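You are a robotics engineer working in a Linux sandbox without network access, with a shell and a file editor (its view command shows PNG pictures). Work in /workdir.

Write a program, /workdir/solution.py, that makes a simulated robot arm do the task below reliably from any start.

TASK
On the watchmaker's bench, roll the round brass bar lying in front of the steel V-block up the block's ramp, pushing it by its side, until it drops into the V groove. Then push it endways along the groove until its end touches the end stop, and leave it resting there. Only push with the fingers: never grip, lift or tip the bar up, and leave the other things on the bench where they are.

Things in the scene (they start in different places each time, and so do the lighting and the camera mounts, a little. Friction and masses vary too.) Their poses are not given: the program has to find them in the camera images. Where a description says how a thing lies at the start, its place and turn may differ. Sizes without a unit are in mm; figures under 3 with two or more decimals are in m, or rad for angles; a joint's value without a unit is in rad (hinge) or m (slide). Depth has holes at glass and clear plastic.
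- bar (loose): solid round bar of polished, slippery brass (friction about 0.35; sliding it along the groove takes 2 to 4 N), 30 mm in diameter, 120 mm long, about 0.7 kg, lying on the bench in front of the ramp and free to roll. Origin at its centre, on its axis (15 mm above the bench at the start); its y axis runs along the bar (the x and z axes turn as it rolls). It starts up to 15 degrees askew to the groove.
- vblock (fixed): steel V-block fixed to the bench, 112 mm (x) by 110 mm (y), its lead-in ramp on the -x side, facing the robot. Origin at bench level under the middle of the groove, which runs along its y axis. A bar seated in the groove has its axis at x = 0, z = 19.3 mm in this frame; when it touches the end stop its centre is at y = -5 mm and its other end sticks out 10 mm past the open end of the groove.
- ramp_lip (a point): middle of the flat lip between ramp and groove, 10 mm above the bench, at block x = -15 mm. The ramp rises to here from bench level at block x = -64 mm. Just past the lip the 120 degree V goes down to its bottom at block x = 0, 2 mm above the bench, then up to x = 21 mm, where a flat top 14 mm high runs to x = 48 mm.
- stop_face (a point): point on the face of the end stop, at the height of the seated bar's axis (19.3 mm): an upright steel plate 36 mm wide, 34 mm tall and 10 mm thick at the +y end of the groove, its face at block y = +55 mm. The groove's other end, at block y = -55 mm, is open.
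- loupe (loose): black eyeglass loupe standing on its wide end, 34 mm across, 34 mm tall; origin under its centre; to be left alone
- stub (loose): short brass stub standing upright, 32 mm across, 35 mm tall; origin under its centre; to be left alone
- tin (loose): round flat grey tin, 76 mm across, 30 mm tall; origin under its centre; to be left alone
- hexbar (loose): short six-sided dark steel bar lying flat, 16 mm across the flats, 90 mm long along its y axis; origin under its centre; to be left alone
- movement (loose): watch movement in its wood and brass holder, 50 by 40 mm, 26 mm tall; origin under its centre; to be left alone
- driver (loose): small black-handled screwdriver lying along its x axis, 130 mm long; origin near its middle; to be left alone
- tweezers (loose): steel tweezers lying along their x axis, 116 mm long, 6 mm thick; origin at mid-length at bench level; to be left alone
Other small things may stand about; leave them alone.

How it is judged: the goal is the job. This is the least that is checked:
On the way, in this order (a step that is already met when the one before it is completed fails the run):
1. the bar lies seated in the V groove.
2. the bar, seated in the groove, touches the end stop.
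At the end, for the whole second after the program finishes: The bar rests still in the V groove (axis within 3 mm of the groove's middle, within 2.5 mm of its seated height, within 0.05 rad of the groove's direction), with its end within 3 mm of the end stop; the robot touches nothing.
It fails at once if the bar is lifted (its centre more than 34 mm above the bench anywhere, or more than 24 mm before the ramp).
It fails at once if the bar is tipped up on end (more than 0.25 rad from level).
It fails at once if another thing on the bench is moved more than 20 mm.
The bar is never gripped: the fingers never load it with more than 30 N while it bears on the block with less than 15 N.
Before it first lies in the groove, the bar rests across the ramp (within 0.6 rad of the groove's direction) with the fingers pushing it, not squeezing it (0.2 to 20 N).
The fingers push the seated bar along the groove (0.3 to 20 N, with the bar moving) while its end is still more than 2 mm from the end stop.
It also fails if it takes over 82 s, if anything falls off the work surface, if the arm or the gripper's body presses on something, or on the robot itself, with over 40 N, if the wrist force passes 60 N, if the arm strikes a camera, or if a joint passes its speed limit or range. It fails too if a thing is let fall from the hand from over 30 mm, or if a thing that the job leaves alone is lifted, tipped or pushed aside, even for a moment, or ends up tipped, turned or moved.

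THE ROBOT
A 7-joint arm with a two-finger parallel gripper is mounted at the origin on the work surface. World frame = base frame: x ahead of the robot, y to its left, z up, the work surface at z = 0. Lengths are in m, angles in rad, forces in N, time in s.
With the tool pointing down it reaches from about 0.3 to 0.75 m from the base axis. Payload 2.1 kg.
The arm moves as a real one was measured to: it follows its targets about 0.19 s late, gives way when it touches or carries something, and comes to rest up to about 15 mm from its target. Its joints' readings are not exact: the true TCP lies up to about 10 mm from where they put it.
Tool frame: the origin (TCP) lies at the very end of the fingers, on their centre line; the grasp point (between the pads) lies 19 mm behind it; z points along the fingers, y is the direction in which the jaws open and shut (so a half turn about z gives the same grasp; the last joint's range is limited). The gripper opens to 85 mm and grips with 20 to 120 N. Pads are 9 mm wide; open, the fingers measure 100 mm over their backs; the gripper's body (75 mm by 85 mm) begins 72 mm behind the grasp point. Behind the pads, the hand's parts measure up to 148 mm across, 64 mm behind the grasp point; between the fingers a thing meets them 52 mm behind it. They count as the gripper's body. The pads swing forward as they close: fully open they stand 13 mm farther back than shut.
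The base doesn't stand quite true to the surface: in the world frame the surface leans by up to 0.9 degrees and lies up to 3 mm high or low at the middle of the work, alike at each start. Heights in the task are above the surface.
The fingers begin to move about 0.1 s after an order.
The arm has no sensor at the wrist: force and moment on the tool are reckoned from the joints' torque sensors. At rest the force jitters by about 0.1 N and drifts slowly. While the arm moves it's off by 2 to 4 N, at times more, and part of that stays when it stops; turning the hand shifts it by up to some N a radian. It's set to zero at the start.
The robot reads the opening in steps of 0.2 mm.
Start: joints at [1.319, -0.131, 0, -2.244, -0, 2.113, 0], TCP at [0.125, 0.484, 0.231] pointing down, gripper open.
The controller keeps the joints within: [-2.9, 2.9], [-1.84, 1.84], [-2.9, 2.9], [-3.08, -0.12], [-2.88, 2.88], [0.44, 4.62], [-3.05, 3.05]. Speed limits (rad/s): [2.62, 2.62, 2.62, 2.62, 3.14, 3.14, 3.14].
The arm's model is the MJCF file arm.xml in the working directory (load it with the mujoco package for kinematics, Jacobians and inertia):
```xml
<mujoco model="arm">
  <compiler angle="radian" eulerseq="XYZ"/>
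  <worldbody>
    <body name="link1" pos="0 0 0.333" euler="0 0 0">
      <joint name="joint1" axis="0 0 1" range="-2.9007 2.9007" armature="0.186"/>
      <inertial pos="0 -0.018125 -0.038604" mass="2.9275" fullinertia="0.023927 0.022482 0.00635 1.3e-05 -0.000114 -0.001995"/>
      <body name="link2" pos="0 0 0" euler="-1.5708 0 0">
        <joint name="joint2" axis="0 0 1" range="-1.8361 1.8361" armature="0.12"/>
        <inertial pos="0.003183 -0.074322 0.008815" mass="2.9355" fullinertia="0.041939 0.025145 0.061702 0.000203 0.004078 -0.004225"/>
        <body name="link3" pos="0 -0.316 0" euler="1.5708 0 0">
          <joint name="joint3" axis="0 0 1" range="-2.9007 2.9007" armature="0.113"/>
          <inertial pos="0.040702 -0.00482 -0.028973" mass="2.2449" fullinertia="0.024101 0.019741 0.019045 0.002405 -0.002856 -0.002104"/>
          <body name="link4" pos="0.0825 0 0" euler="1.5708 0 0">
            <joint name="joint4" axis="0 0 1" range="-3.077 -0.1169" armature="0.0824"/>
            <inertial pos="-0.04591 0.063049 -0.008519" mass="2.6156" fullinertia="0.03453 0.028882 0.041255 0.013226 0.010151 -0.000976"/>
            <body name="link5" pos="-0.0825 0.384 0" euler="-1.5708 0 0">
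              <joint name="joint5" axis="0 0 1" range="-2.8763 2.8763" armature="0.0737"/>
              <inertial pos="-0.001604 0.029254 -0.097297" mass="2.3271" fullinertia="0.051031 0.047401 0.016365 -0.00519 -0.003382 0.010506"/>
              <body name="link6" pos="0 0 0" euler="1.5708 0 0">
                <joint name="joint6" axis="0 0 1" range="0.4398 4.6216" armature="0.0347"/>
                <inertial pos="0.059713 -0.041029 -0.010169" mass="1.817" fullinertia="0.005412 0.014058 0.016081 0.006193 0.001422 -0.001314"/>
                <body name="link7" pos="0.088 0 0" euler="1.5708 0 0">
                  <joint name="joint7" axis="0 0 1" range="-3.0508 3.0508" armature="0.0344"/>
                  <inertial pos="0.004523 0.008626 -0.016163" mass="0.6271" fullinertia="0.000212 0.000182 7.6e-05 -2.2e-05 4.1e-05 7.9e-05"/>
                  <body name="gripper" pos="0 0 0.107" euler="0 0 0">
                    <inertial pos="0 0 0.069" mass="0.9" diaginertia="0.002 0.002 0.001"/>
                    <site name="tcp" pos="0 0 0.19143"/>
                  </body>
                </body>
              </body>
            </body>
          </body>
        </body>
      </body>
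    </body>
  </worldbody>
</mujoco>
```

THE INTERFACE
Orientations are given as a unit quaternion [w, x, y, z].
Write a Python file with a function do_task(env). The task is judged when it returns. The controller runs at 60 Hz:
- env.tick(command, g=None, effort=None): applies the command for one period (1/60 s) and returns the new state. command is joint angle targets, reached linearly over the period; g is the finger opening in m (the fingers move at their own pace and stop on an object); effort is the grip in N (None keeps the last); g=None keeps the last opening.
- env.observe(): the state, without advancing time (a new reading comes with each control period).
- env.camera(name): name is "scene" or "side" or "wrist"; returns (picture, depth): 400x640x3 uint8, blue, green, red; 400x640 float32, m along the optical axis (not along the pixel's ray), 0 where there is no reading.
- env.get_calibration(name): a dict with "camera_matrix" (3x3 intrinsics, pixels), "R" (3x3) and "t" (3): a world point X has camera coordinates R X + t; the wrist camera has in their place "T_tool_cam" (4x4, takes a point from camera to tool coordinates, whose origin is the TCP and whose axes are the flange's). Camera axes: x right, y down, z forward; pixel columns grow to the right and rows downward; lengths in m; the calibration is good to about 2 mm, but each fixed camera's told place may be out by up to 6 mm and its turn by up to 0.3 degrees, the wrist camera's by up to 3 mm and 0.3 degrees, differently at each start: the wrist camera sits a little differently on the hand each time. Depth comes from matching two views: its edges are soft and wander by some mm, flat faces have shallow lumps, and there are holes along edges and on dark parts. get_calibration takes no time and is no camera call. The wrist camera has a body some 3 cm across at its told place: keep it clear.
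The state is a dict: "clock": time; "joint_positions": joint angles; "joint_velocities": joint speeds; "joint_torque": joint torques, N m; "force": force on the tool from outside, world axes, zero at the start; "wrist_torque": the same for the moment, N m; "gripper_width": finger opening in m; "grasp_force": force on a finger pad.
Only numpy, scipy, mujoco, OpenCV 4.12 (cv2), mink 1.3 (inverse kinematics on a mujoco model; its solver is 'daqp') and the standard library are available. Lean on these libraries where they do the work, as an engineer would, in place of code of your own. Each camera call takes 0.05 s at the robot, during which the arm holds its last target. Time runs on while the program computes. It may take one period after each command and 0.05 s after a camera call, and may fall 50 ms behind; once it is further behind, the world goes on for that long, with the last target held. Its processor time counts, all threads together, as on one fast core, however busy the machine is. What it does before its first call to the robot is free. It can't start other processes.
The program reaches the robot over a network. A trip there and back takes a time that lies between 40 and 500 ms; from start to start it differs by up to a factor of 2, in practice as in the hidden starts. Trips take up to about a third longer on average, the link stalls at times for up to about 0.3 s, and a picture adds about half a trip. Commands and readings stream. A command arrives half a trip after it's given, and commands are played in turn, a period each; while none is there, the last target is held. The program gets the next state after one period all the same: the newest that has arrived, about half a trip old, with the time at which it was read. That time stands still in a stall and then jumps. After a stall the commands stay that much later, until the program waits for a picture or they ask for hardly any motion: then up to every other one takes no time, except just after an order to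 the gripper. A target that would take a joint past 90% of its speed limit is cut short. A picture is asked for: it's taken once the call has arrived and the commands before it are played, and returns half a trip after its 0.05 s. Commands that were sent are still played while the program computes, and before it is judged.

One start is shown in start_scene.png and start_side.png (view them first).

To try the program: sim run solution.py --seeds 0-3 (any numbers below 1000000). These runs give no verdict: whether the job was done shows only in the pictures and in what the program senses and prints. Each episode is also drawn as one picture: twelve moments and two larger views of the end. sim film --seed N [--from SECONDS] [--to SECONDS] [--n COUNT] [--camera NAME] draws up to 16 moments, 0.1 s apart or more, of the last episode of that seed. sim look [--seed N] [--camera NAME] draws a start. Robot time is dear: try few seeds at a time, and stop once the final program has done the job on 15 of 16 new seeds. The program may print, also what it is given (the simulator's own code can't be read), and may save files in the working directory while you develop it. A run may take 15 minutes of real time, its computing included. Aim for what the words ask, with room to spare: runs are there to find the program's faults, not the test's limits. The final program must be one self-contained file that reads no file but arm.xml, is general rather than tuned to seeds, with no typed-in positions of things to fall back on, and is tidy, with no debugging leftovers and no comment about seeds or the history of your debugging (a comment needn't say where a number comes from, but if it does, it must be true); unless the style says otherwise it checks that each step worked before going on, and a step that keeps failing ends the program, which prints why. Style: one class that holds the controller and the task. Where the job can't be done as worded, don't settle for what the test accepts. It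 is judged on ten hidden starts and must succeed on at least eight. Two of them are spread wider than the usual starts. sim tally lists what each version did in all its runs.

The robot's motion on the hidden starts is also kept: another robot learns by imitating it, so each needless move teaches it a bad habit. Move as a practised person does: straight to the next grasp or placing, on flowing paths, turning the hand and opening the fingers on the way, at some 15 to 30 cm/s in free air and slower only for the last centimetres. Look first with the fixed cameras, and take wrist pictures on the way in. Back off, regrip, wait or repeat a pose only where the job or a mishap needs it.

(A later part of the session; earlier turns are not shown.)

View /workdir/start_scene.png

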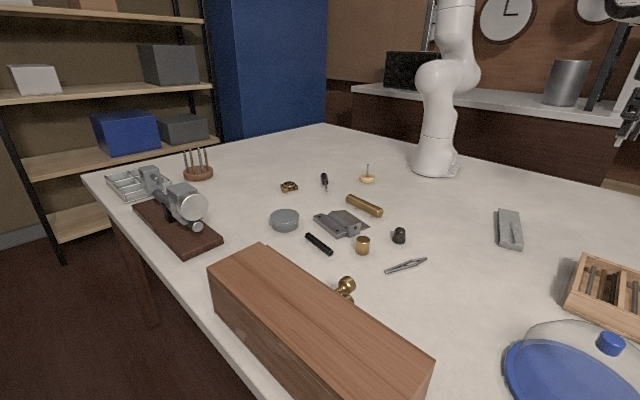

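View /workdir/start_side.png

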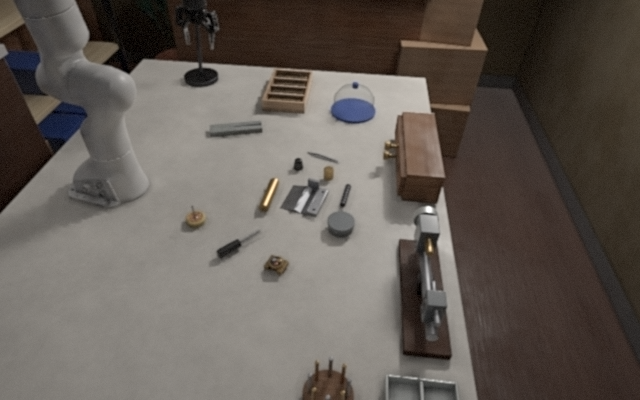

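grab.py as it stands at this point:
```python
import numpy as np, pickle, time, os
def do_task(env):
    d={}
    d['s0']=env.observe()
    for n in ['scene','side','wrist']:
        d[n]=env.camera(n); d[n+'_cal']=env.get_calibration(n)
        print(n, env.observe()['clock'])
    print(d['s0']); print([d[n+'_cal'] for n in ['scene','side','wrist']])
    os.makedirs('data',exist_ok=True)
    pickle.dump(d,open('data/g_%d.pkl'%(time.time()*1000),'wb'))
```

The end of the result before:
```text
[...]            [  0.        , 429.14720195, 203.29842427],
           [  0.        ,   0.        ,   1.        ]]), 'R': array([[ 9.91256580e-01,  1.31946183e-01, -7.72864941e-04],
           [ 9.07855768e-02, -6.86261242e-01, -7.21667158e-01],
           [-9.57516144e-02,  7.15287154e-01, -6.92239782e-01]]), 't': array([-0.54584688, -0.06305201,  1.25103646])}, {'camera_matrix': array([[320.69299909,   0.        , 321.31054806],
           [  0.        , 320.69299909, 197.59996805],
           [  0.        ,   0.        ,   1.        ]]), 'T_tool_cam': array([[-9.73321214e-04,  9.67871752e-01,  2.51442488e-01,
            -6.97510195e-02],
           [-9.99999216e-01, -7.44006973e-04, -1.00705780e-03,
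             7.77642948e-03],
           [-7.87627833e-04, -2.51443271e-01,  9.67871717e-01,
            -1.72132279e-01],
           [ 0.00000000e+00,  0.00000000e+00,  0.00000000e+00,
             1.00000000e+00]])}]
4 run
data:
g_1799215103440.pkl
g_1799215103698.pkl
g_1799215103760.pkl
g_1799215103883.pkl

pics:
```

```bash
cd /workdir; sim run grab.py --seeds 4-11 | grep seed; cat > ortho.py <<'E'
import numpy as np, pickle, glob, cv2
def cloud(dep,K,R,t):
    v,u=np.mgrid[:400,:640]
    P=np.stack([(u-K[0,2])/K[0,0]*dep,(v-K[1,2])/K[1,1]*dep,dep],-1)
    return (P-t)@R
rows=[]
for f in sorted(glob.glob('data/g_*')):
    d=pickle.load(open(f,'rb')); row=[]
    for n in ['scene','side']:
        im,dep=d[n]; c=d[n+'_cal']; K,R,t=c['camera_matrix'],c['R'],c['t']
        X=cloud(dep,K,R,t)
        xs,ys=np.meshgrid(np.arange(.3,.8,.002),np.arange(.25,-.25,-.002))
        p=np.stack([xs,ys,xs*0+.012],-1)@R.T+t
        u=(p[...,0]/p[...,2]*K[0,0]+K[0,2]).astype('f4');v=(p[...,1]/p[...,2]*K[0,0]+K[1,2]).astype('f4')
        row.append(cv2.remap(im,u,v,1))
        h=cv2.applyColorMap(np.clip((X[...,2]+.015)/.06*255,0,255).astype('u1'),cv2.COLORMAP_TURBO);h[dep==0]=0
        row.append(cv2.remap(h,u,v,0))
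    rows.append(np.hstack(row))
cv2.imwrite('o.png',np.hstack([np.vstack(rows[:6]),np.vstack(rows[6:12])]))
cv2.imwrite('w.png',d['wrist'][0])
E
python ortho.py
```

View /workdir/o.png

View /workdir/w.png

```text
seed 4: ran (2.59 s)
seed 5: ran (2.28 s)
seed 6: ran (2.28 s)
seed 7: ran (2.86 s)
seed 8: ran (2.37 s)
seed 9: ran (2.93 s)
seed 10: ran (2.63 s)
seed 11: ran (2.55 s)
```

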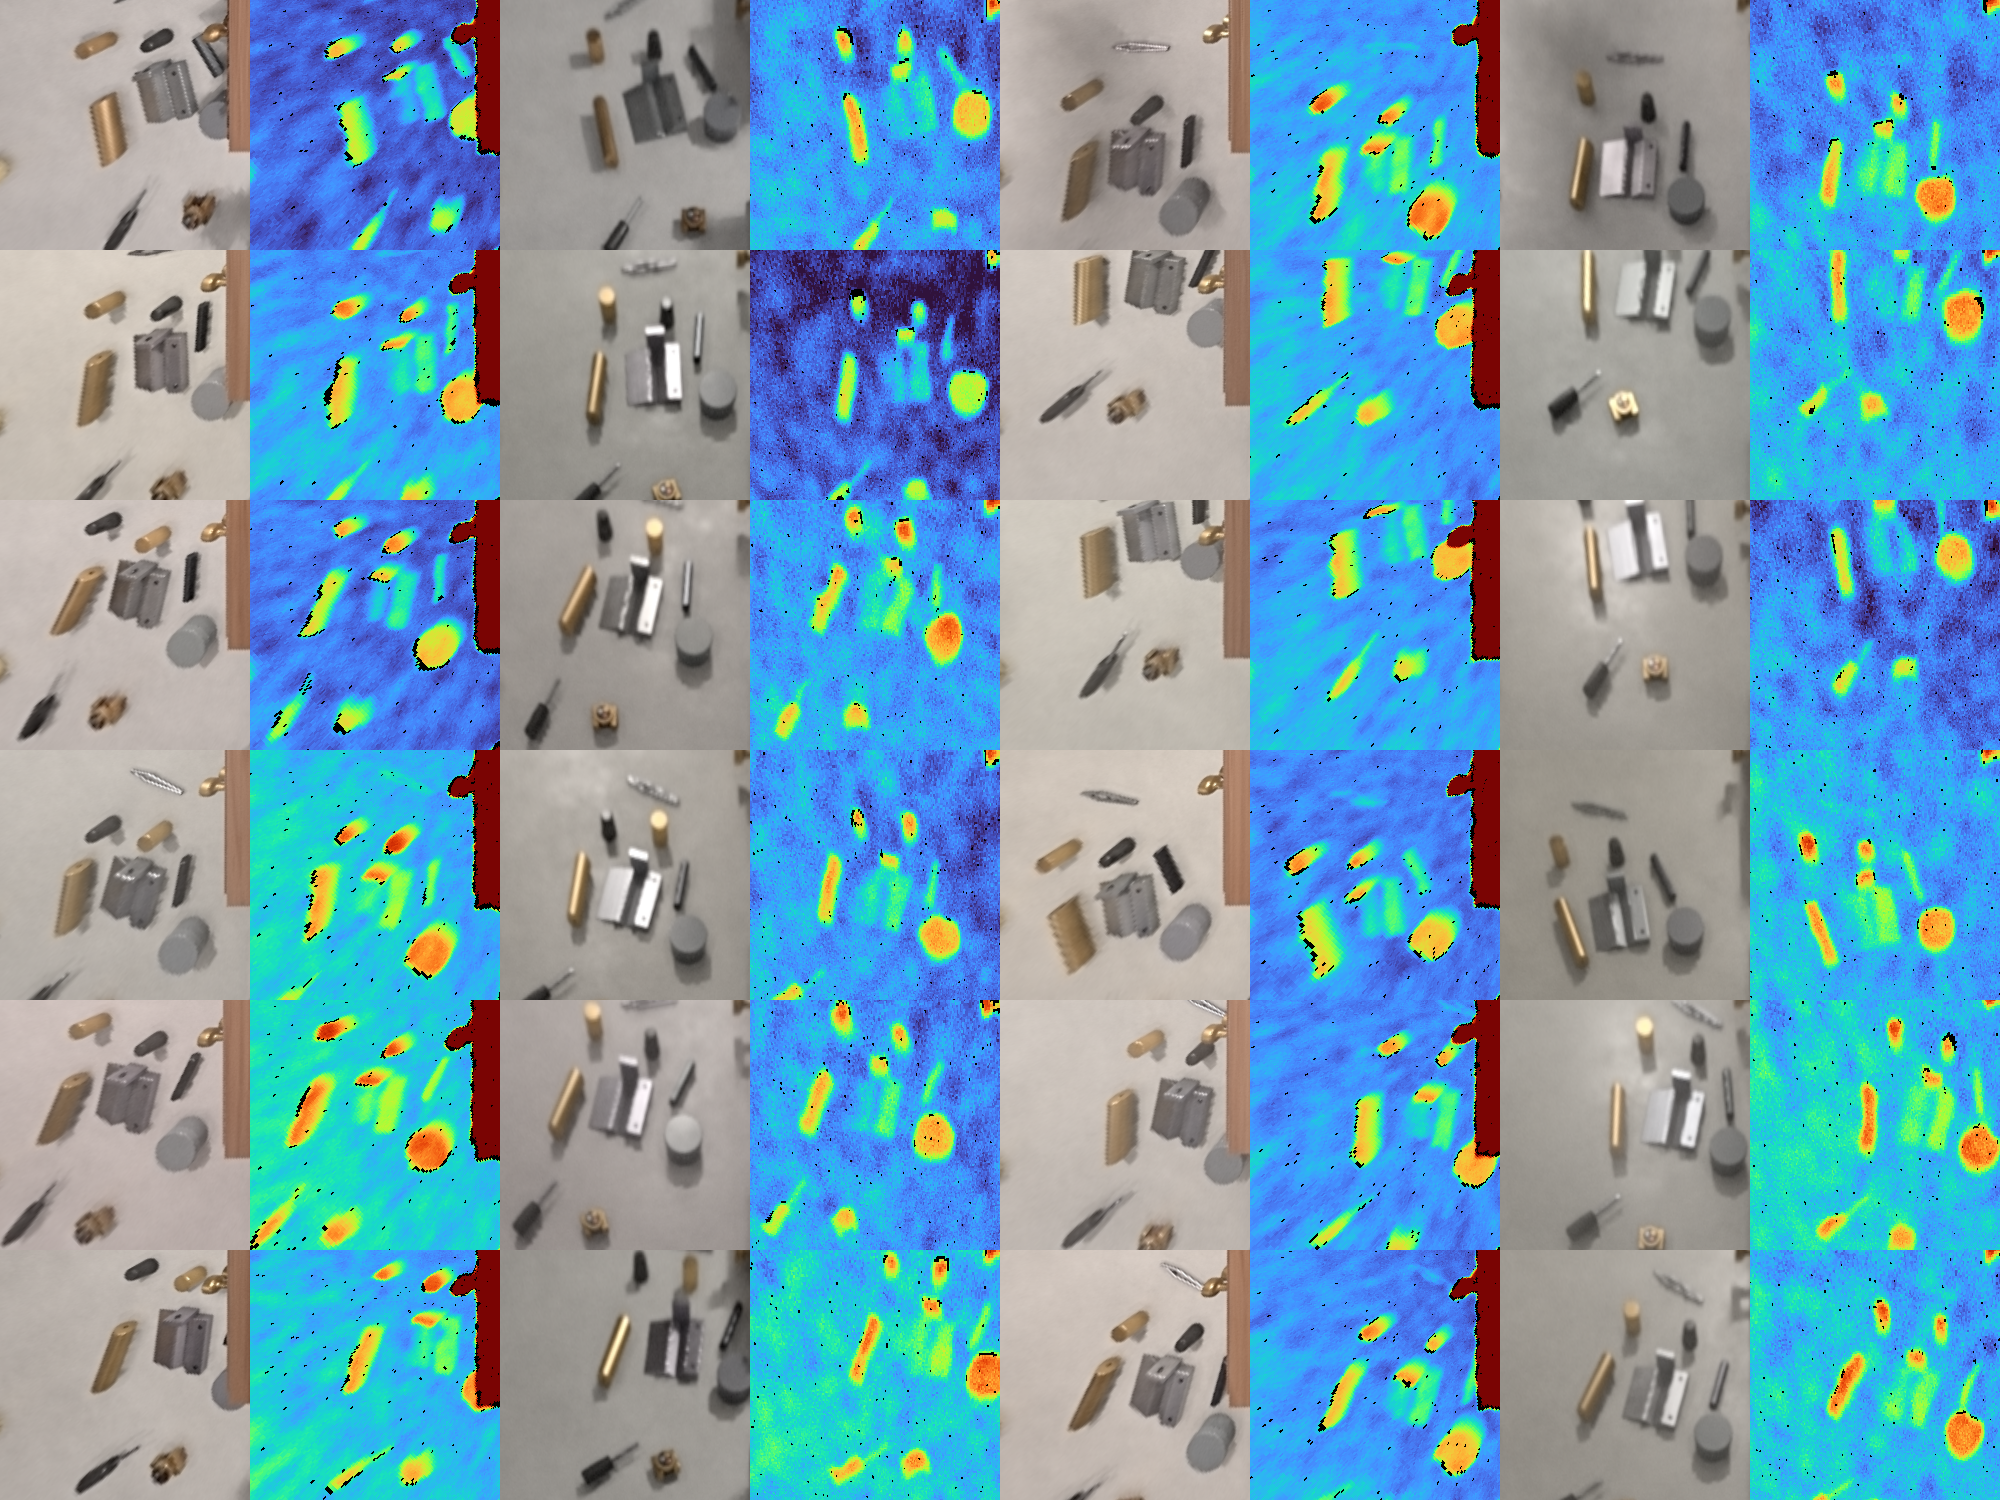

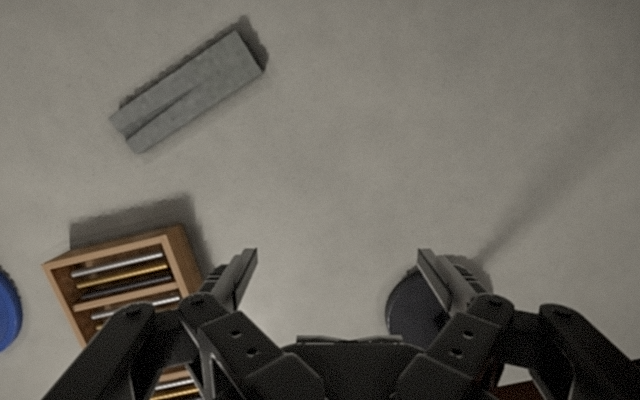

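```bash
cd /workdir; cat > coarse.py <<'E'
import numpy as np, pickle, glob, cv2, time
PX=[-.064,-.0160,-.0139,0,.021,.048]; PZ=[0,.010,.010,.002,.014,.014]
def block_h(x,y):
    h=np.interp(x,PX,PZ,left=0,right=0)*(abs(y)<=.055)
    return np.where((abs(x)<=.018)&(y>.055)&(y<=.065),.034,h)
def bar_h(x,y):
    return np.where((abs(x)<.015)&(abs(y)<.06),.015+np.sqrt(np.maximum(.015**2-x*x,0)),0)
def cloud(im,dep,K,R,t):
    v,u=np.nonzero(dep>0); z=dep[v,u]
    P=np.stack([(u-K[0,2])/K[0,0]*z,(v-K[1,2])/K[1,1]*z,z],-1)
    return (P-t)@R, im[v,u]
C=.003; LO=np.array([.2,-.45]); N=(220,300)
def hmap(d,names):
    S=np.zeros((3,N[0]*N[1]))
    for n in names:
        c=d[n+'_cal']; X,col=cloud(*d[n],c['camera_matrix'],c['R'],c['t'])
        ij=np.floor((X[:,:2]-LO)/C).astype(int); k=(ij>=0).all(1)&(ij<N).all(1)&(abs(X[:,2])<.07)
        X,col,ij=X[k],col[k],ij[k]
        A=np.c_[X[:,:2],np.ones(len(X))]; p=np.array([0,0,np.median(X[:,2])])
        for tol in (.012,.006,.004):
            k=abs(X[:,2]-A@p)<tol; p=np.linalg.lstsq(A[k][::5],X[k,2][::5],rcond=None)[0]
        h=X[:,2]-A@p; idx=ij[:,0]*N[1]+ij[:,1]
        hsv=cv2.cvtColor(col[None],cv2.COLOR_BGR2HSV)[0]
        br=(hsv[:,0]>9)&(hsv[:,0]<35)&(hsv[:,1]>70)
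        for s,w in zip(S,(np.ones(len(h)),h,br)): s+=np.bincount(idx,w,len(s))
    S=[cv2.GaussianBlur(s.reshape(N).astype('f4'),(0,0),.8) for s in S]
    return S[1]/(S[0]+1e-3),S[2]/(S[0]+1e-3),S[0]
def search(H,f,half,angles,allow=None):
    g=np.arange(-30,31)*C; gx,gy=np.meshgrid(g,g,indexing='ij'); best=[]
    for a in angles:
        x=gx*np.cos(a)+gy*np.sin(a); y=-gx*np.sin(a)+gy*np.cos(a)
        T=cv2.GaussianBlur(f(x,y).astype('f4'),(0,0),1.); M=((x>half[0])&(x<half[1])&(y>half[2])&(y<half[3])).astype('f4')
        r=(cv2.filter2D(H*H,-1,M)-2*cv2.filter2D(H,-1,M*T))/(M*T*T).sum()+1
        if allow is not None: r=np.where(allow,r,9)
        i=np.unravel_index(r.argmin(),r.shape); best.append((r[i],*(LO+(np.array(i)+.5)*C),a))
    return np.array(min(best))
if __name__=='__main__':
  for f in sorted(glob.glob('data/g_*')):
    d=pickle.load(open(f,'rb'))
    for names in (['side'],['scene','side']):
        t=time.time();H,B,W=hmap(d,names)
        b=search(H*B,bar_h,(-.03,.03,-.08,.08),np.radians(np.arange(-60,61,5)))
        k=search(H,block_h,(-.07,.058,-.068,.07),np.radians(np.arange(-45,46,5)))
        c,s=np.cos(k[3]),np.sin(k[3]);rel=np.array([[c,s],[-s,c]])@(b[1:3]-k[1:3])
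        print(b.round(3),k.round(3),rel.round(3),round(np.degrees(b[3]-k[3])),round(time.time()-t,2))
E
python coarse.py
```

```text
[ 0.102  0.51  -0.014  0.175] [0.132 0.618 0.046 0.262] [-0.12 -0.03] -5 0.7
[ 0.102  0.51  -0.014  0.175] [0.066 0.616 0.049 0.262] [-0.118 -0.034] -5 0.72
[ 0.075  0.49  -0.02  -0.087] [0.166 0.612 0.02  0.087] [-0.126 -0.028] -10 0.59
[ 0.084  0.49  -0.023 -0.087] [0.073 0.61  0.017 0.087] [-0.123 -0.028] -10 0.48
[ 0.095  0.454  0.049 -0.436] [ 0.15   0.568  0.049 -0.262] [-0.11 -0.03] -10 0.42
[ 0.13   0.45   0.049 -0.436] [ 0.085  0.564  0.049 -0.262] [-0.11 -0.03] -10 0.49
[ 0.095  0.456 -0.029 -0.175] [ 0.113  0.562 -0.037 -0.262] [-0.104 -0.018] 5 0.43
[ 0.127  0.454 -0.034 -0.175] [ 0.096  0.562 -0.037 -0.262] [-0.105 -0.025] 5 0.49
[ 0.108  0.432  0.043 -0.349] [ 0.143  0.55   0.053 -0.175] [-0.114 -0.029] -10 0.41
[ 0.093  0.432  0.043 -0.436] [ 0.078  0.55   0.049 -0.262] [-0.111 -0.036] -10 0.51
[ 0.198  0.526  0.043 -0.349] [ 0.16   0.655  0.064 -0.175] [-0.123 -0.043] -10 0.59
[ 0.144  0.528  0.043 -0.349] [ 0.104  0.658  0.062 -0.175] [-0.124 -0.04 ] -10 0.68
[ 0.143  0.462 -0.098 -0.087] [ 0.14   0.562 -0.077 -0.087] [-0.097 -0.03 ] 0 0.6
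[ 0.15   0.462 -0.1   -0.175] [ 0.103  0.562 -0.083 -0.087] [-0.097 -0.027] -5 0.71
[0.468 0.478 0.17  0.   ] [ 0.199  0.598  0.185 -0.087] [-0.118 -0.025] 5 0.61
[0.246 0.478 0.173 0.   ] [ 0.063  0.598  0.182 -0.175] [-0.117 -0.03 ] 10 0.71
[0.253 0.484 0.128 0.087] [0.264 0.58  0.17  0.175] [-0.102 -0.025] -5 0.61
[0.167 0.487 0.124 0.087] [0.113 0.586 0.176 0.175] [-0.106 -0.033] -5 0.65
[ 0.096  0.442 -0.115  0.349] [ 0.13   0.544 -0.08   0.175] [-0.107 -0.018] 10 0.47
[ 0.107  0.444 -0.122  0.349] [ 0.08   0.544 -0.08   0.175] [-0.105 -0.024] 10 0.49
[0.316 0.534 0.002 0.   ] [ 0.127  0.652  0.02  -0.175] [-0.112 -0.038] 10 0.43
[0.209 0.538 0.002 0.   ] [ 0.08   0.652  0.014 -0.175] [-0.11  -0.032] 10 0.52
[ 0.17   0.492 -0.029 -0.436] [ 0.138  0.616 -0.034 -0.262] [-0.12  -0.026] -10 0.43
[ 0.151  0.492 -0.029 -0.436] [ 0.087  0.612 -0.04  -0.262] [-0.119 -0.019] -10 0.55
```

```bash
cd /workdir; cat > probe.py <<'E'
import numpy as np, pickle, time, mujoco, mink
from scipy.spatial.transform import Rotation as Ro
exec(open('coarse.py').read().split("if __name__")[0])
def do_task(env):
    m=mujoco.MjModel.from_xml_path('arm.xml'); cfg=mink.Configuration(m); fk=mink.Configuration(m)
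    task=mink.FrameTask('tcp','site',1.,1.); post=mink.PostureTask(m,cost=[0,0,.02,0,0,0,0]); post.set_target(np.zeros(7))
    s=env.observe(); d={}
    for n in ['scene','side']:
        d[n]=env.camera(n); d[n+'_cal']=env.get_calibration(n)
    d['wrist_cal']=env.get_calibration('wrist')
    H,B,W=hmap(d,['scene','side'])
    b=search(H*B,bar_h,(-.03,.03,-.08,.08),np.radians(np.arange(-60,61,5)))
    k=search(H,block_h,(-.07,.058,-.068,.07),np.radians(np.arange(-45,46,5)))
    d['b'],d['k']=b,k
    cfg.update(s['joint_positions']); T=cfg.get_transform_frame_to_world('tcp','site').as_matrix()
    cur=np.r_[T[:3,3],np.arctan2(T[1,0],T[0,0])]; log=[]; shots=[]
    def tick(p,g):
        R=Ro.from_euler('z',p[3]).as_matrix()@np.diag([1.,-1,-1])
        task.set_target(mink.SE3.from_rotation_and_translation(mink.SO3.from_matrix(R),p[:3]))
        cfg.integrate_inplace(mink.solve_ik(cfg,[task,post],1.,'daqp',1e-6,limits=[]),1.)
        s=env.tick(cfg.q.copy(),g); fk.update(s['joint_positions'])
        T=fk.get_transform_frame_to_world('tcp','site').as_matrix()
        log.append(dict(s,p=p,q=cfg.q.copy(),T=T)); return s
    def go(p,D,g,hold=40):
        nonlocal cur
        for u in np.linspace(0,1,int(D*60)): tick(cur+(p-cur)*u**3*(10-15*u+6*u*u),g)
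        cur=p
        for i in range(hold): tick(p,g)
    def shot(g):
        im=env.camera('wrist'); s=tick(cur,g); shots.append((im,log[-1]))
    e=np.array([np.cos(k[3]),np.sin(k[3])]); f=np.array([-e[1],e[0]])
    go(np.r_[b[1:3]-.02*e,.12,k[3]],2.8,.06);shot(.06)
    go(np.r_[b[1:3]-.035*e,.06,k[3]],1,.06);shot(.06)
    go(np.r_[b[1:3]+.08*e,.06,k[3]],3,.06);shot(.06)
    go(np.r_[k[1:3]-.11*f,.06,k[3]],1.2,0);shot(0)
    go(np.r_[k[1:3]-.065*f,.06,k[3]],2,0);shot(0)
    d['log']=log; d['shots']=shots
    pickle.dump(d,open('data/p_%d.pkl'%(time.time()*1000),'wb'))
E
sim run probe.py --seeds 0-2
cat > pl.py <<'E'
import pickle,glob,numpy as np,cv2
np.set_printoptions(precision=1,suppress=True,linewidth=200)
rows=[]
for f in sorted(glob.glob('data/p_*')):
    d=pickle.load(open(f,'rb'))
    rows.append(np.hstack([d['shots'][i][0][0] for i in (0,2,3)]))
    print(f)
    for i,l in enumerate(d['log']):
        if i%(15 if len(rows)==1 else 60)==0: print(i,round(l['clock'],2),l['p'][:3]*1e3,(l['T'][:3,3]-l['p'][:3])*1e3,l['force'],(l['joint_positions']-l['q'])*1e3,l['gripper_width'])
rows.append(np.hstack([cv2.applyColorMap(np.clip((d['shots'][i][0][1]-.1)/.27*255,0,255).astype('u1'),cv2.COLORMAP_TURBO) for i in (0,2,3)]))
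cv2.imwrite('o.png',np.vstack(rows))
E
python pl.py; ls pics; python -c "import matplotlib"
```

View /workdir/o.png

```text
seed 0: ran (18.17 s, 0.17 s of it while the program computed)
  peaks (forces smoothed over 0.04 s; joint_speed as a share of its limit): {'wrist_N': 0.75, 'joint_speed': 0.42}
seed 1: ran (17.97 s, 0.26 s of it while the program computed)
  peaks (forces smoothed over 0.04 s; joint_speed as a share of its limit): {'wrist_N': 0.8, 'joint_speed': 0.41}
seed 2: ran (17.64 s, 0.14 s of it while the program computed)
  peaks (forces smoothed over 0.04 s; joint_speed as a share of its limit): {'wrist_N': 0.69, 'joint_speed': 0.35}
seed 0 drawn, picture: /workdir/pics/film_15_0.png
seed 1 drawn, picture: /workdir/pics/film_15_1.png
seed 2 drawn, picture: /workdir/pics/film_15_2.png
3 run
data/p_1799215325263.pkl
0 0.8 [124.5 484.1 230.4] [ 0. -0.  0.] [-0. -0.  0.] [-0.   1.6  0.   2.2  0.  -2.6 -0. ] 0.085374
15 1.02 [126.5 481.4 229.7] [-1.9  2.7  0.7] [-0.  -0.   0.1] [ 5.1  7.2  0.  10.3  0.  -5.1 -4.9] 0.085374
30 1.29 [137.9 465.5 225.6] [-13.3  18.6   4.6] [-0.1  0.2  0.3] [ 36.1  39.7   0.   56.4   0.  -19.1 -32.5] 0.060129
45 1.53 [162.9 430.4 216.6] [-34.   49.5  10.5] [-0.4  0.4  0.6] [ 99.4 105.3   0.  143.    0.  -46.8 -85.9] 0.059976
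60 1.79 [201.1 376.9 202.8] [-55.3  84.1  15.5] [-2.   0.4 -0.7] [ 183.8  172.6   -0.1  225.     0.   -78.3 -123.4] 0.059976
75 2.04 [248.8 310.1 185.6] [-71.6 111.9  22.5] [-0.6 -0.3 -0.2] [ 280.5  182.6   -2.   246.     0.   -95.4 -127.1] 0.059976
90 2.3 [300.1 238.2 167.2] [-77.7 122.3  26.4] [-2.   0.3  0.9] [ 352.7  115.7   -6.6  189.5    0.  -108.  -104.3] 0.059976
105 2.53 [348.7 170.2 149.7] [-80.1 123.   28. ] [-1.2  0.6 -1.6] [ 383.2    5.3  -10.    94.8    0.  -121.4  -91.3] 0.059976
120 2.8 [388.4 114.5 135.4] [-68.2  99.2  24.4] [-1.  -0.6  0.2] [ 310.4  -95.9  -11.1  -10.5    0.  -108.2  -91.1] 0.059976
135 3.03 [415.3  76.9 125.7] [-56.4  73.8  22.4] [-1.4 -1.9  0. ] [ 223.2 -143.1  -11.1  -69.4    0.   -83.2  -94.5] 0.059976
150 3.3 [428.4  58.5 121. ] [-37.8  36.7  11.4] [-1.8 -1.6  0.8] [ 112.7 -111.1  -11.1  -78.5    0.   -38.4  -73.7] 0.059976
165 3.54 [431.2  54.7 120. ] [-19.5  11.4   3.8] [-2.  -2.   0.6] [ 42.9 -54.  -11.1 -44.3   0.  -17.9 -46.2] 0.059976
180 3.78 [431.2  54.7 120. ] [-9.  -0.9 -0.9] [-2.6 -1.1  1.2] [ 10.6 -15.9 -11.1 -17.3   0.  -10.3 -26.9] 0.059976
195 4.04 [431.2  54.7 120. ] [-6.4 -2.4 -2.1] [-2.8 -1.1  1.6] [  6.5  -5.4 -11.1  -9.1   0.   -9.8 -19.3] 0.059976
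210 4.64 [431.2  54.7 120. ] [-6.2 -2.4 -2. ] [-2.7 -1.1  1.9] [  6.5  -5.4 -11.1  -8.7   0.   -9.8 -17.9] 0.059976
225 4.92 [429.3  55.2 112.4] [-4.4 -2.9  5.7] [-2.7 -1.1  1.9] [  4.8 -17.4 -11.1   2.6   0.  -33.  -19.5] 0.059976
240 5.17 [423.2  56.8  87.1] [ 1.8 -4.4 30.7] [-2.7 -1.2  2.2] [  -0.8  -61.2  -11.    36.4    0.  -110.5  -25. ] 0.059976
255 5.41 [417.8  58.3  64.5] [ 8.6 -5.2 45.7] [-2.5 -1.2  3.7] [  -6.   -88.5   -9.5   57.7    0.  -156.3  -28.2] 0.059976
270 5.67 [416.7  58.6  60. ] [ 3.7 -4.8 22.5] [-2.1 -1.3  1.5] [ -7.  -46.   -5.7  30.    0.  -88.6 -24.7] 0.059976
285 5.88 [416.7  58.6  60. ] [-1.3 -4.5  3. ] [-2.4 -1.8  1.7] [ -7.   -4.2  -3.3  11.9   0.  -33.6 -21.8] 0.059976
300 6.16 [416.7  58.6  60. ] [-1.4 -4.4 -1.6] [-2.6 -1.   2. ] [ -7.    8.5  -3.   10.5   0.  -19.7 -21.2] 0.059976
315 6.81 [416.7  58.6  60. ] [-1.2 -4.4 -1.5] [-2.5 -1.3  1.9] [ -7.    8.4  -3.   10.4   0.  -19.  -21.1] 0.059976
330 7.07 [418.   58.2  60. ] [-2.5 -4.  -1.5] [-2.4 -1.2  1.9] [ -5.8   5.4  -3.    6.5   0.  -18.2 -19.9] 0.059976
345 7.31 [422.8  56.9  60. ] [-7.2 -2.8 -1.5] [-2.5 -1.2  1.9] [ -1.3  -5.9  -3.   -8.    0.  -14.8 -15.4] 0.059976
360 7.57 [431.9  54.5  60. ] [-16.   -0.3  -1.4] [-2.9 -1.1  1.7] [  7.1 -27.6  -3.  -36.1   0.   -6.9  -7. ] 0.059976
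375 7.82 [445.1  50.9  60. ] [-26.4   3.6  -0.4] [-3.7 -0.9  0.4] [ 18.6 -56.1  -3.  -71.8   0.    4.1   4.5] 0.059976
390 8.05 [461.3  46.6  60. ] [-32.9   7.    0.6] [-3.1 -0.9  0.5] [ 26.7 -76.9  -3.  -99.4   0.   17.8  17.7] 0.059976
405 8.31 [478.6  42.   60. ] [-34.7   8.3   0.6] [-3.7 -0.9 -0.3] [  28.2  -83.9   -3.  -114.7    0.    34.    31. ] 0.059976
420 8.54 [495.3  37.5  60. ] [-35.    9.3   0.2] [-3.  -1.6 -0.4] [  28.9  -86.4   -3.  -125.6    0.    50.4   39.6] 0.059976
435 8.81 [509.4  33.7  60. ] [-30.6   8.2  -0.1] [-2.4 -2.6 -0.5] [  24.3  -76.4   -3.  -115.7    0.    52.6   36.5] 0.059976
450 9.06 [519.7  31.   60. ] [-24.6   6.5  -0.2] [-2.6 -1.2 -0.4] [ 19.2 -62.3  -3.  -97.1   0.   47.9  31.7] 0.059976
465 9.3 [525.6  29.4  60. ] [-17.3   4.6  -0.7] [-3.1 -1.9 -0.7] [ 14.2 -44.4  -3.  -72.7   0.   40.7  26.7] 0.059976
480 9.56 [527.6  28.8  60. ] [-9.3  2.7 -1.2] [-4.  -2.3  0.3] [  9.3 -24.3  -3.  -44.6   0.   31.8  21.8] 0.059976
495 9.78 [527.8  28.8  60. ] [-4.4  1.6 -1.7] [-3.8 -1.5  0.7] [  6.7 -11.7  -3.  -27.    0.   26.2  19.1] 0.059976
510 10.03 [527.8  28.8  60. ] [-2.4  1.3 -2.1] [-3.9 -1.7  0.3] [  5.9  -6.   -3.  -19.4   0.   23.7  18.2] 0.059976
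525 10.3 [527.8  28.8  60. ] [-2.1  1.3 -2.1] [-3.8 -1.8  0. ] [  5.9  -5.1  -3.  -18.3   0.   23.1  18.2] 0.059976
540 10.93 [527.9  27.4  60. ] [-2.2  2.7 -2.1] [-3.8 -1.8  0. ] [  8.6  -5.3  -3.  -18.5   0.   23.1  20.9] 0.059976
555 11.2 [529.6  10.2  60. ] [-3.9 19.8 -2.1] [-3.8 -1.7 -0.1] [ 41.   -7.7  -3.  -22.1   0.   24.4  53.3] 0.046665000000000005
570 11.45 [532.7 -21.8  60. ] [-6.6 47.8 -2.1] [-3.6 -1.   0.1] [ 93.6 -15.6  -3.  -34.    0.   28.4 105.3] 0.009027
585 11.68 [535.3 -48.8  60. ] [-7.4 55.5 -1.8] [-2.3 -0.7 -0.5] [106.8 -23.7  -3.  -45.8   0.   32.3 118.9] 0.0
600 11.95 [536.  -56.7  60. ] [-5.  26.8 -1.5] [-1.7 -0.7  0.7] [ 52.4 -19.1  -3.  -37.7   0.   29.6  66.9] 0.0
615 12.21 [536.  -56.8  60. ] [-2.9  2.9 -1.7] [-1.7 -1.1 -0.7] [  8.   -9.2  -3.  -23.3   0.   24.9  23.4] 0.0
630 12.43 [536.  -56.8  60. ] [-2.  -0.3 -2.1] [-1.7 -0.7 -0.3] [  2.3  -5.4  -2.9 -18.7   0.   23.6  16.4] 0.0
645 13.08 [536.  -56.8  60. ] [-2.  -0.3 -2.2] [-1.6 -0.9 -0.3] [  2.3  -5.1  -2.9 -18.3   0.   23.3  16. ] 0.0
660 13.34 [536.3 -55.9  60. ] [-2.2 -1.1 -2.2] [-1.7 -0.9 -0.2] [  0.7  -5.4  -2.9 -18.8   0.   23.5  14.4] 0.0
675 13.58 [537.4 -51.8  60. ] [-3.3 -5.3 -2.2] [-1.7 -1.  -0.2] [ -7.2  -7.   -2.9 -21.3   0.   24.3   6.6] 0.0
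690 13.83 [539.5 -44.   60. ] [ -5.2 -12.6  -2.1] [-1.5 -1.4 -0.4] [-21.9 -10.2  -2.1 -25.8   0.   25.7  -8.1] 0.0
705 14.07 [542.1 -34.   60. ] [ -6.8 -19.1  -1.9] [-1.8 -2.4 -0.8] [-37.8 -13.4   1.4 -30.4   0.   27.2 -26.8] 0.0
720 14.35 [544.7 -24.3  60. ] [ -7.  -20.1  -1.9] [-1.7 -2.3 -0.7] [-40.  -14.9   2.  -32.4   0.   27.9 -44.6] 0.0
735 14.59 [546.6 -17.1  60. ] [ -6.3 -17.5  -1.8] [-1.7 -1.6  0. ] [-35.1 -14.4   2.1 -31.7   0.   27.6 -45.2] 0.0
750 14.84 [547.5 -13.8  60. ] [ -4.7 -11.5  -1.9] [-2.  -2.2 -0.8] [-23.7 -11.6   2.2 -27.4   0.   26.1 -34.7] 0.0
765 15.08 [547.7 -13.3  60. ] [-3.1 -6.  -1.9] [-2.5 -1.3 -0.5] [-13.5  -8.1   2.2 -22.3   0.   24.4 -24.5] 0.0
780 15.35 [547.7 -13.3  60. ] [-2.3 -3.6 -2.1] [-2.7 -1.5 -0.4] [ -9.1  -6.    2.2 -19.4   0.   23.5 -19.8] 0.0
795 15.6 [547.7 -13.3  60. ] [-2.1 -3.5 -2.1] [-2.8 -1.5 -0.1] [ -9.   -5.6   2.2 -18.9   0.   23.3 -19.5] 0.0
data/p_1799215328248.pkl
0 0.97 [124.5 484.1 230.4] [-0. -0. -0.] [-0.   0.  -0.1] [-0.   1.6 -0.   2.2  0.  -2.7 -0. ] 0.085374
60 1.98 [216.1 358.6 202.8] [-69.8 102.   16.2] [-1.   2.1  1.3] [234.8 198.2   0.  250.5   0.  -78.2  26.5] 0.059976
120 2.98 [440.1  51.4 135.4] [-94.1 130.4  29.7] [-3.3  0.5  0.3] [ 376.4 -206.1  -11.4 -112.2    0.  -109.3  104.5] 0.059976
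180 3.97 [491.2 -18.7 120. ] [-10.8   2.1  -0.7] [-4.9  1.4 -0. ] [ 14.8 -21.2 -11.4 -25.9   0.   -5.6   7.3] 0.059976
240 5.39 [483.2 -20.8  87.1] [ 2.   2.2 30.6] [-5.9  1.3 -0.5] [ 14.7 -51.7 -10.   35.6   0.  -98.3  12.3] 0.059976
300 6.38 [476.7 -22.6  60. ] [-1.4  0.4 -1.9] [-6.   0.6  0.8] [ 11.3   9.5 -10.   11.8   0.  -19.   16.5] 0.059976
360 7.8 [491.9 -18.5  60. ] [-16.1  -3.4  -1.8] [-5.8  0.5  0.9] [  1.6 -25.9  -9.4 -38.9   0.   -2.    6.8] 0.059976
420 8.79 [555.3  -1.5  60. ] [-35.1 -11.9  -0.2] [-6.   0.7  0.3] [ -24.6  -87.9    1.4 -139.3    0.    64.1  -28. ] 0.059976
480 9.8 [587.6   7.2  60. ] [-9.7 -5.5 -1.2] [-6.   0.1  1.1] [-10.9 -27.4   1.5 -51.3   0.   35.4 -22.2] 0.059976
540 11.22 [588.7   6.1  60. ] [-2.9 -2.8 -2.1] [-5.5 -0.3  0.6] [ -6.4  -8.8   1.5 -23.9   0.   25.3 -17.6] 0.059976
600 12.22 [644.  -56.7  60. ] [-23.7  21.5   1. ] [-4.7  0.9 -0.1] [  29.7  -74.2    1.3 -124.     0.    62.4   46.4] 0.0
660 13.62 [643.7 -55.9  60. ] [-1.8 -0.5 -2.2] [-5.8  0.9  1.9] [ -2.4  -6.9   1.3 -21.1   0.   24.   15.1] 0.0
720 14.62 [635.3 -24.3  60. ] [  7.6 -20.3  -2.2] [-4.9 -0.   0.3] [-33.7  20.3   2.4  24.6   0.    5.5 -33.3] 0.0
780 15.62 [632.3 -13.3  60. ] [ 6.2 -3.4 -6.9] [-4.3 -1.4 -0.3] [ -7.8  28.8   2.5  27.5   0.   -0.1 -18.9] 0.0
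data/p_1799215328401.pkl
0 0.95 [124.5 484.1 230.4] [ 0.  0. -0.] [ 0.  -0.1  0. ] [-0.   1.6  0.   2.2  0.  -2.6 -0. ] 0.085374
60 1.96 [201.9 355.9 202.8] [-61.1 108.1  17.2] [ 0.   2.5 -1. ] [ 221.4  231.9   -0.   284.     0.   -76.9 -110.6] 0.059976
120 2.94 [391.   42.3 135.4] [-85.  148.3  30.6] [ 5.3 -2.  -0. ] [ 458.5 -151.3  -13.4  -34.4    0.  -143.4  -21.4] 0.059976
180 3.97 [434.2 -29.3 120. ] [-10.6   1.7  -0.4] [ 3.9 -7.3 -0.5] [ 14.5 -22.9 -13.4 -23.6   0.   -9.5 -28.9] 0.059976
240 5.42 [426.2 -27.2  87.1] [ 1.7 -2.8 30.7] [ 3.8 -7.  -0.5] [   4.3  -59.5  -11.7   38.3    0.  -110.4  -20.9] 0.059976
300 6.43 [419.7 -25.4  60. ] [-2.  -2.6 -1.5] [ 5.6 -7.3 -0.4] [  1.1   8.5  -7.7  10.9   0.  -19.9 -19.1] 0.059976
360 7.86 [434.9 -29.5  60. ] [-16.6   1.5  -1.3] [ 5.6 -7.1 -0.6] [  8.4 -29.7  -7.7 -38.6   0.   -6.6 -11.9] 0.059976
420 8.82 [498.3 -46.5  60. ] [-37.9   9.5   0.4] [ 3.9 -7.2 -0.6] [  20.8  -97.7   -7.7 -141.1    0.    54.8   13.4] 0.059976
480 9.86 [530.6 -55.2  60. ] [-10.7   3.   -1.2] [ 4.  -8.9  0.1] [ 11.9 -29.   -7.7 -51.6   0.   34.5  19.9] 0.059976
540 11.32 [530.8 -56.7  60. ] [-1.9  2.4 -2.1] [ 3.9 -8.8  0.5] [ 12.4  -5.5  -7.7 -18.9   0.   23.5  20.4] 0.059976
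600 12.32 [ 533.  -143.7   60. ] [-3.7 33.2 -1.2] [ 4.6 -5.9 -0.5] [ 65.9 -29.9  -7.7 -53.9   0.   35.3  75.7] 0.0
660 13.74 [ 533.3 -142.9   60. ] [-2.2 -0.9 -2.2] [ 5.5 -7.1 -0.2] [  4.3  -5.2  -6.2 -18.6   0.   23.5  14.3] 0.0
720 14.74 [ 541.7 -111.3   60. ] [ -7.7 -21.5  -2.1] [ 4.9 -9.  -0.9] [-43.2  -7.5   1.9 -21.8   0.   24.5 -44.9] 0.0
780 15.76 [ 544.7 -100.3   60. ] [-2.7 -3.1 -2.1] [ 5.1 -9.4 -0.7] [ -9.   -5.9   2.3 -19.3   0.   23.5 -19.7] 0.0
film_15_0.png
film_15_1.png
film_15_2.png
Traceback (most recent call last):
  File "<string>", line 1, in <module>
    import matplotlib
ModuleNotFoundError: No module named 'matplotlib'
```

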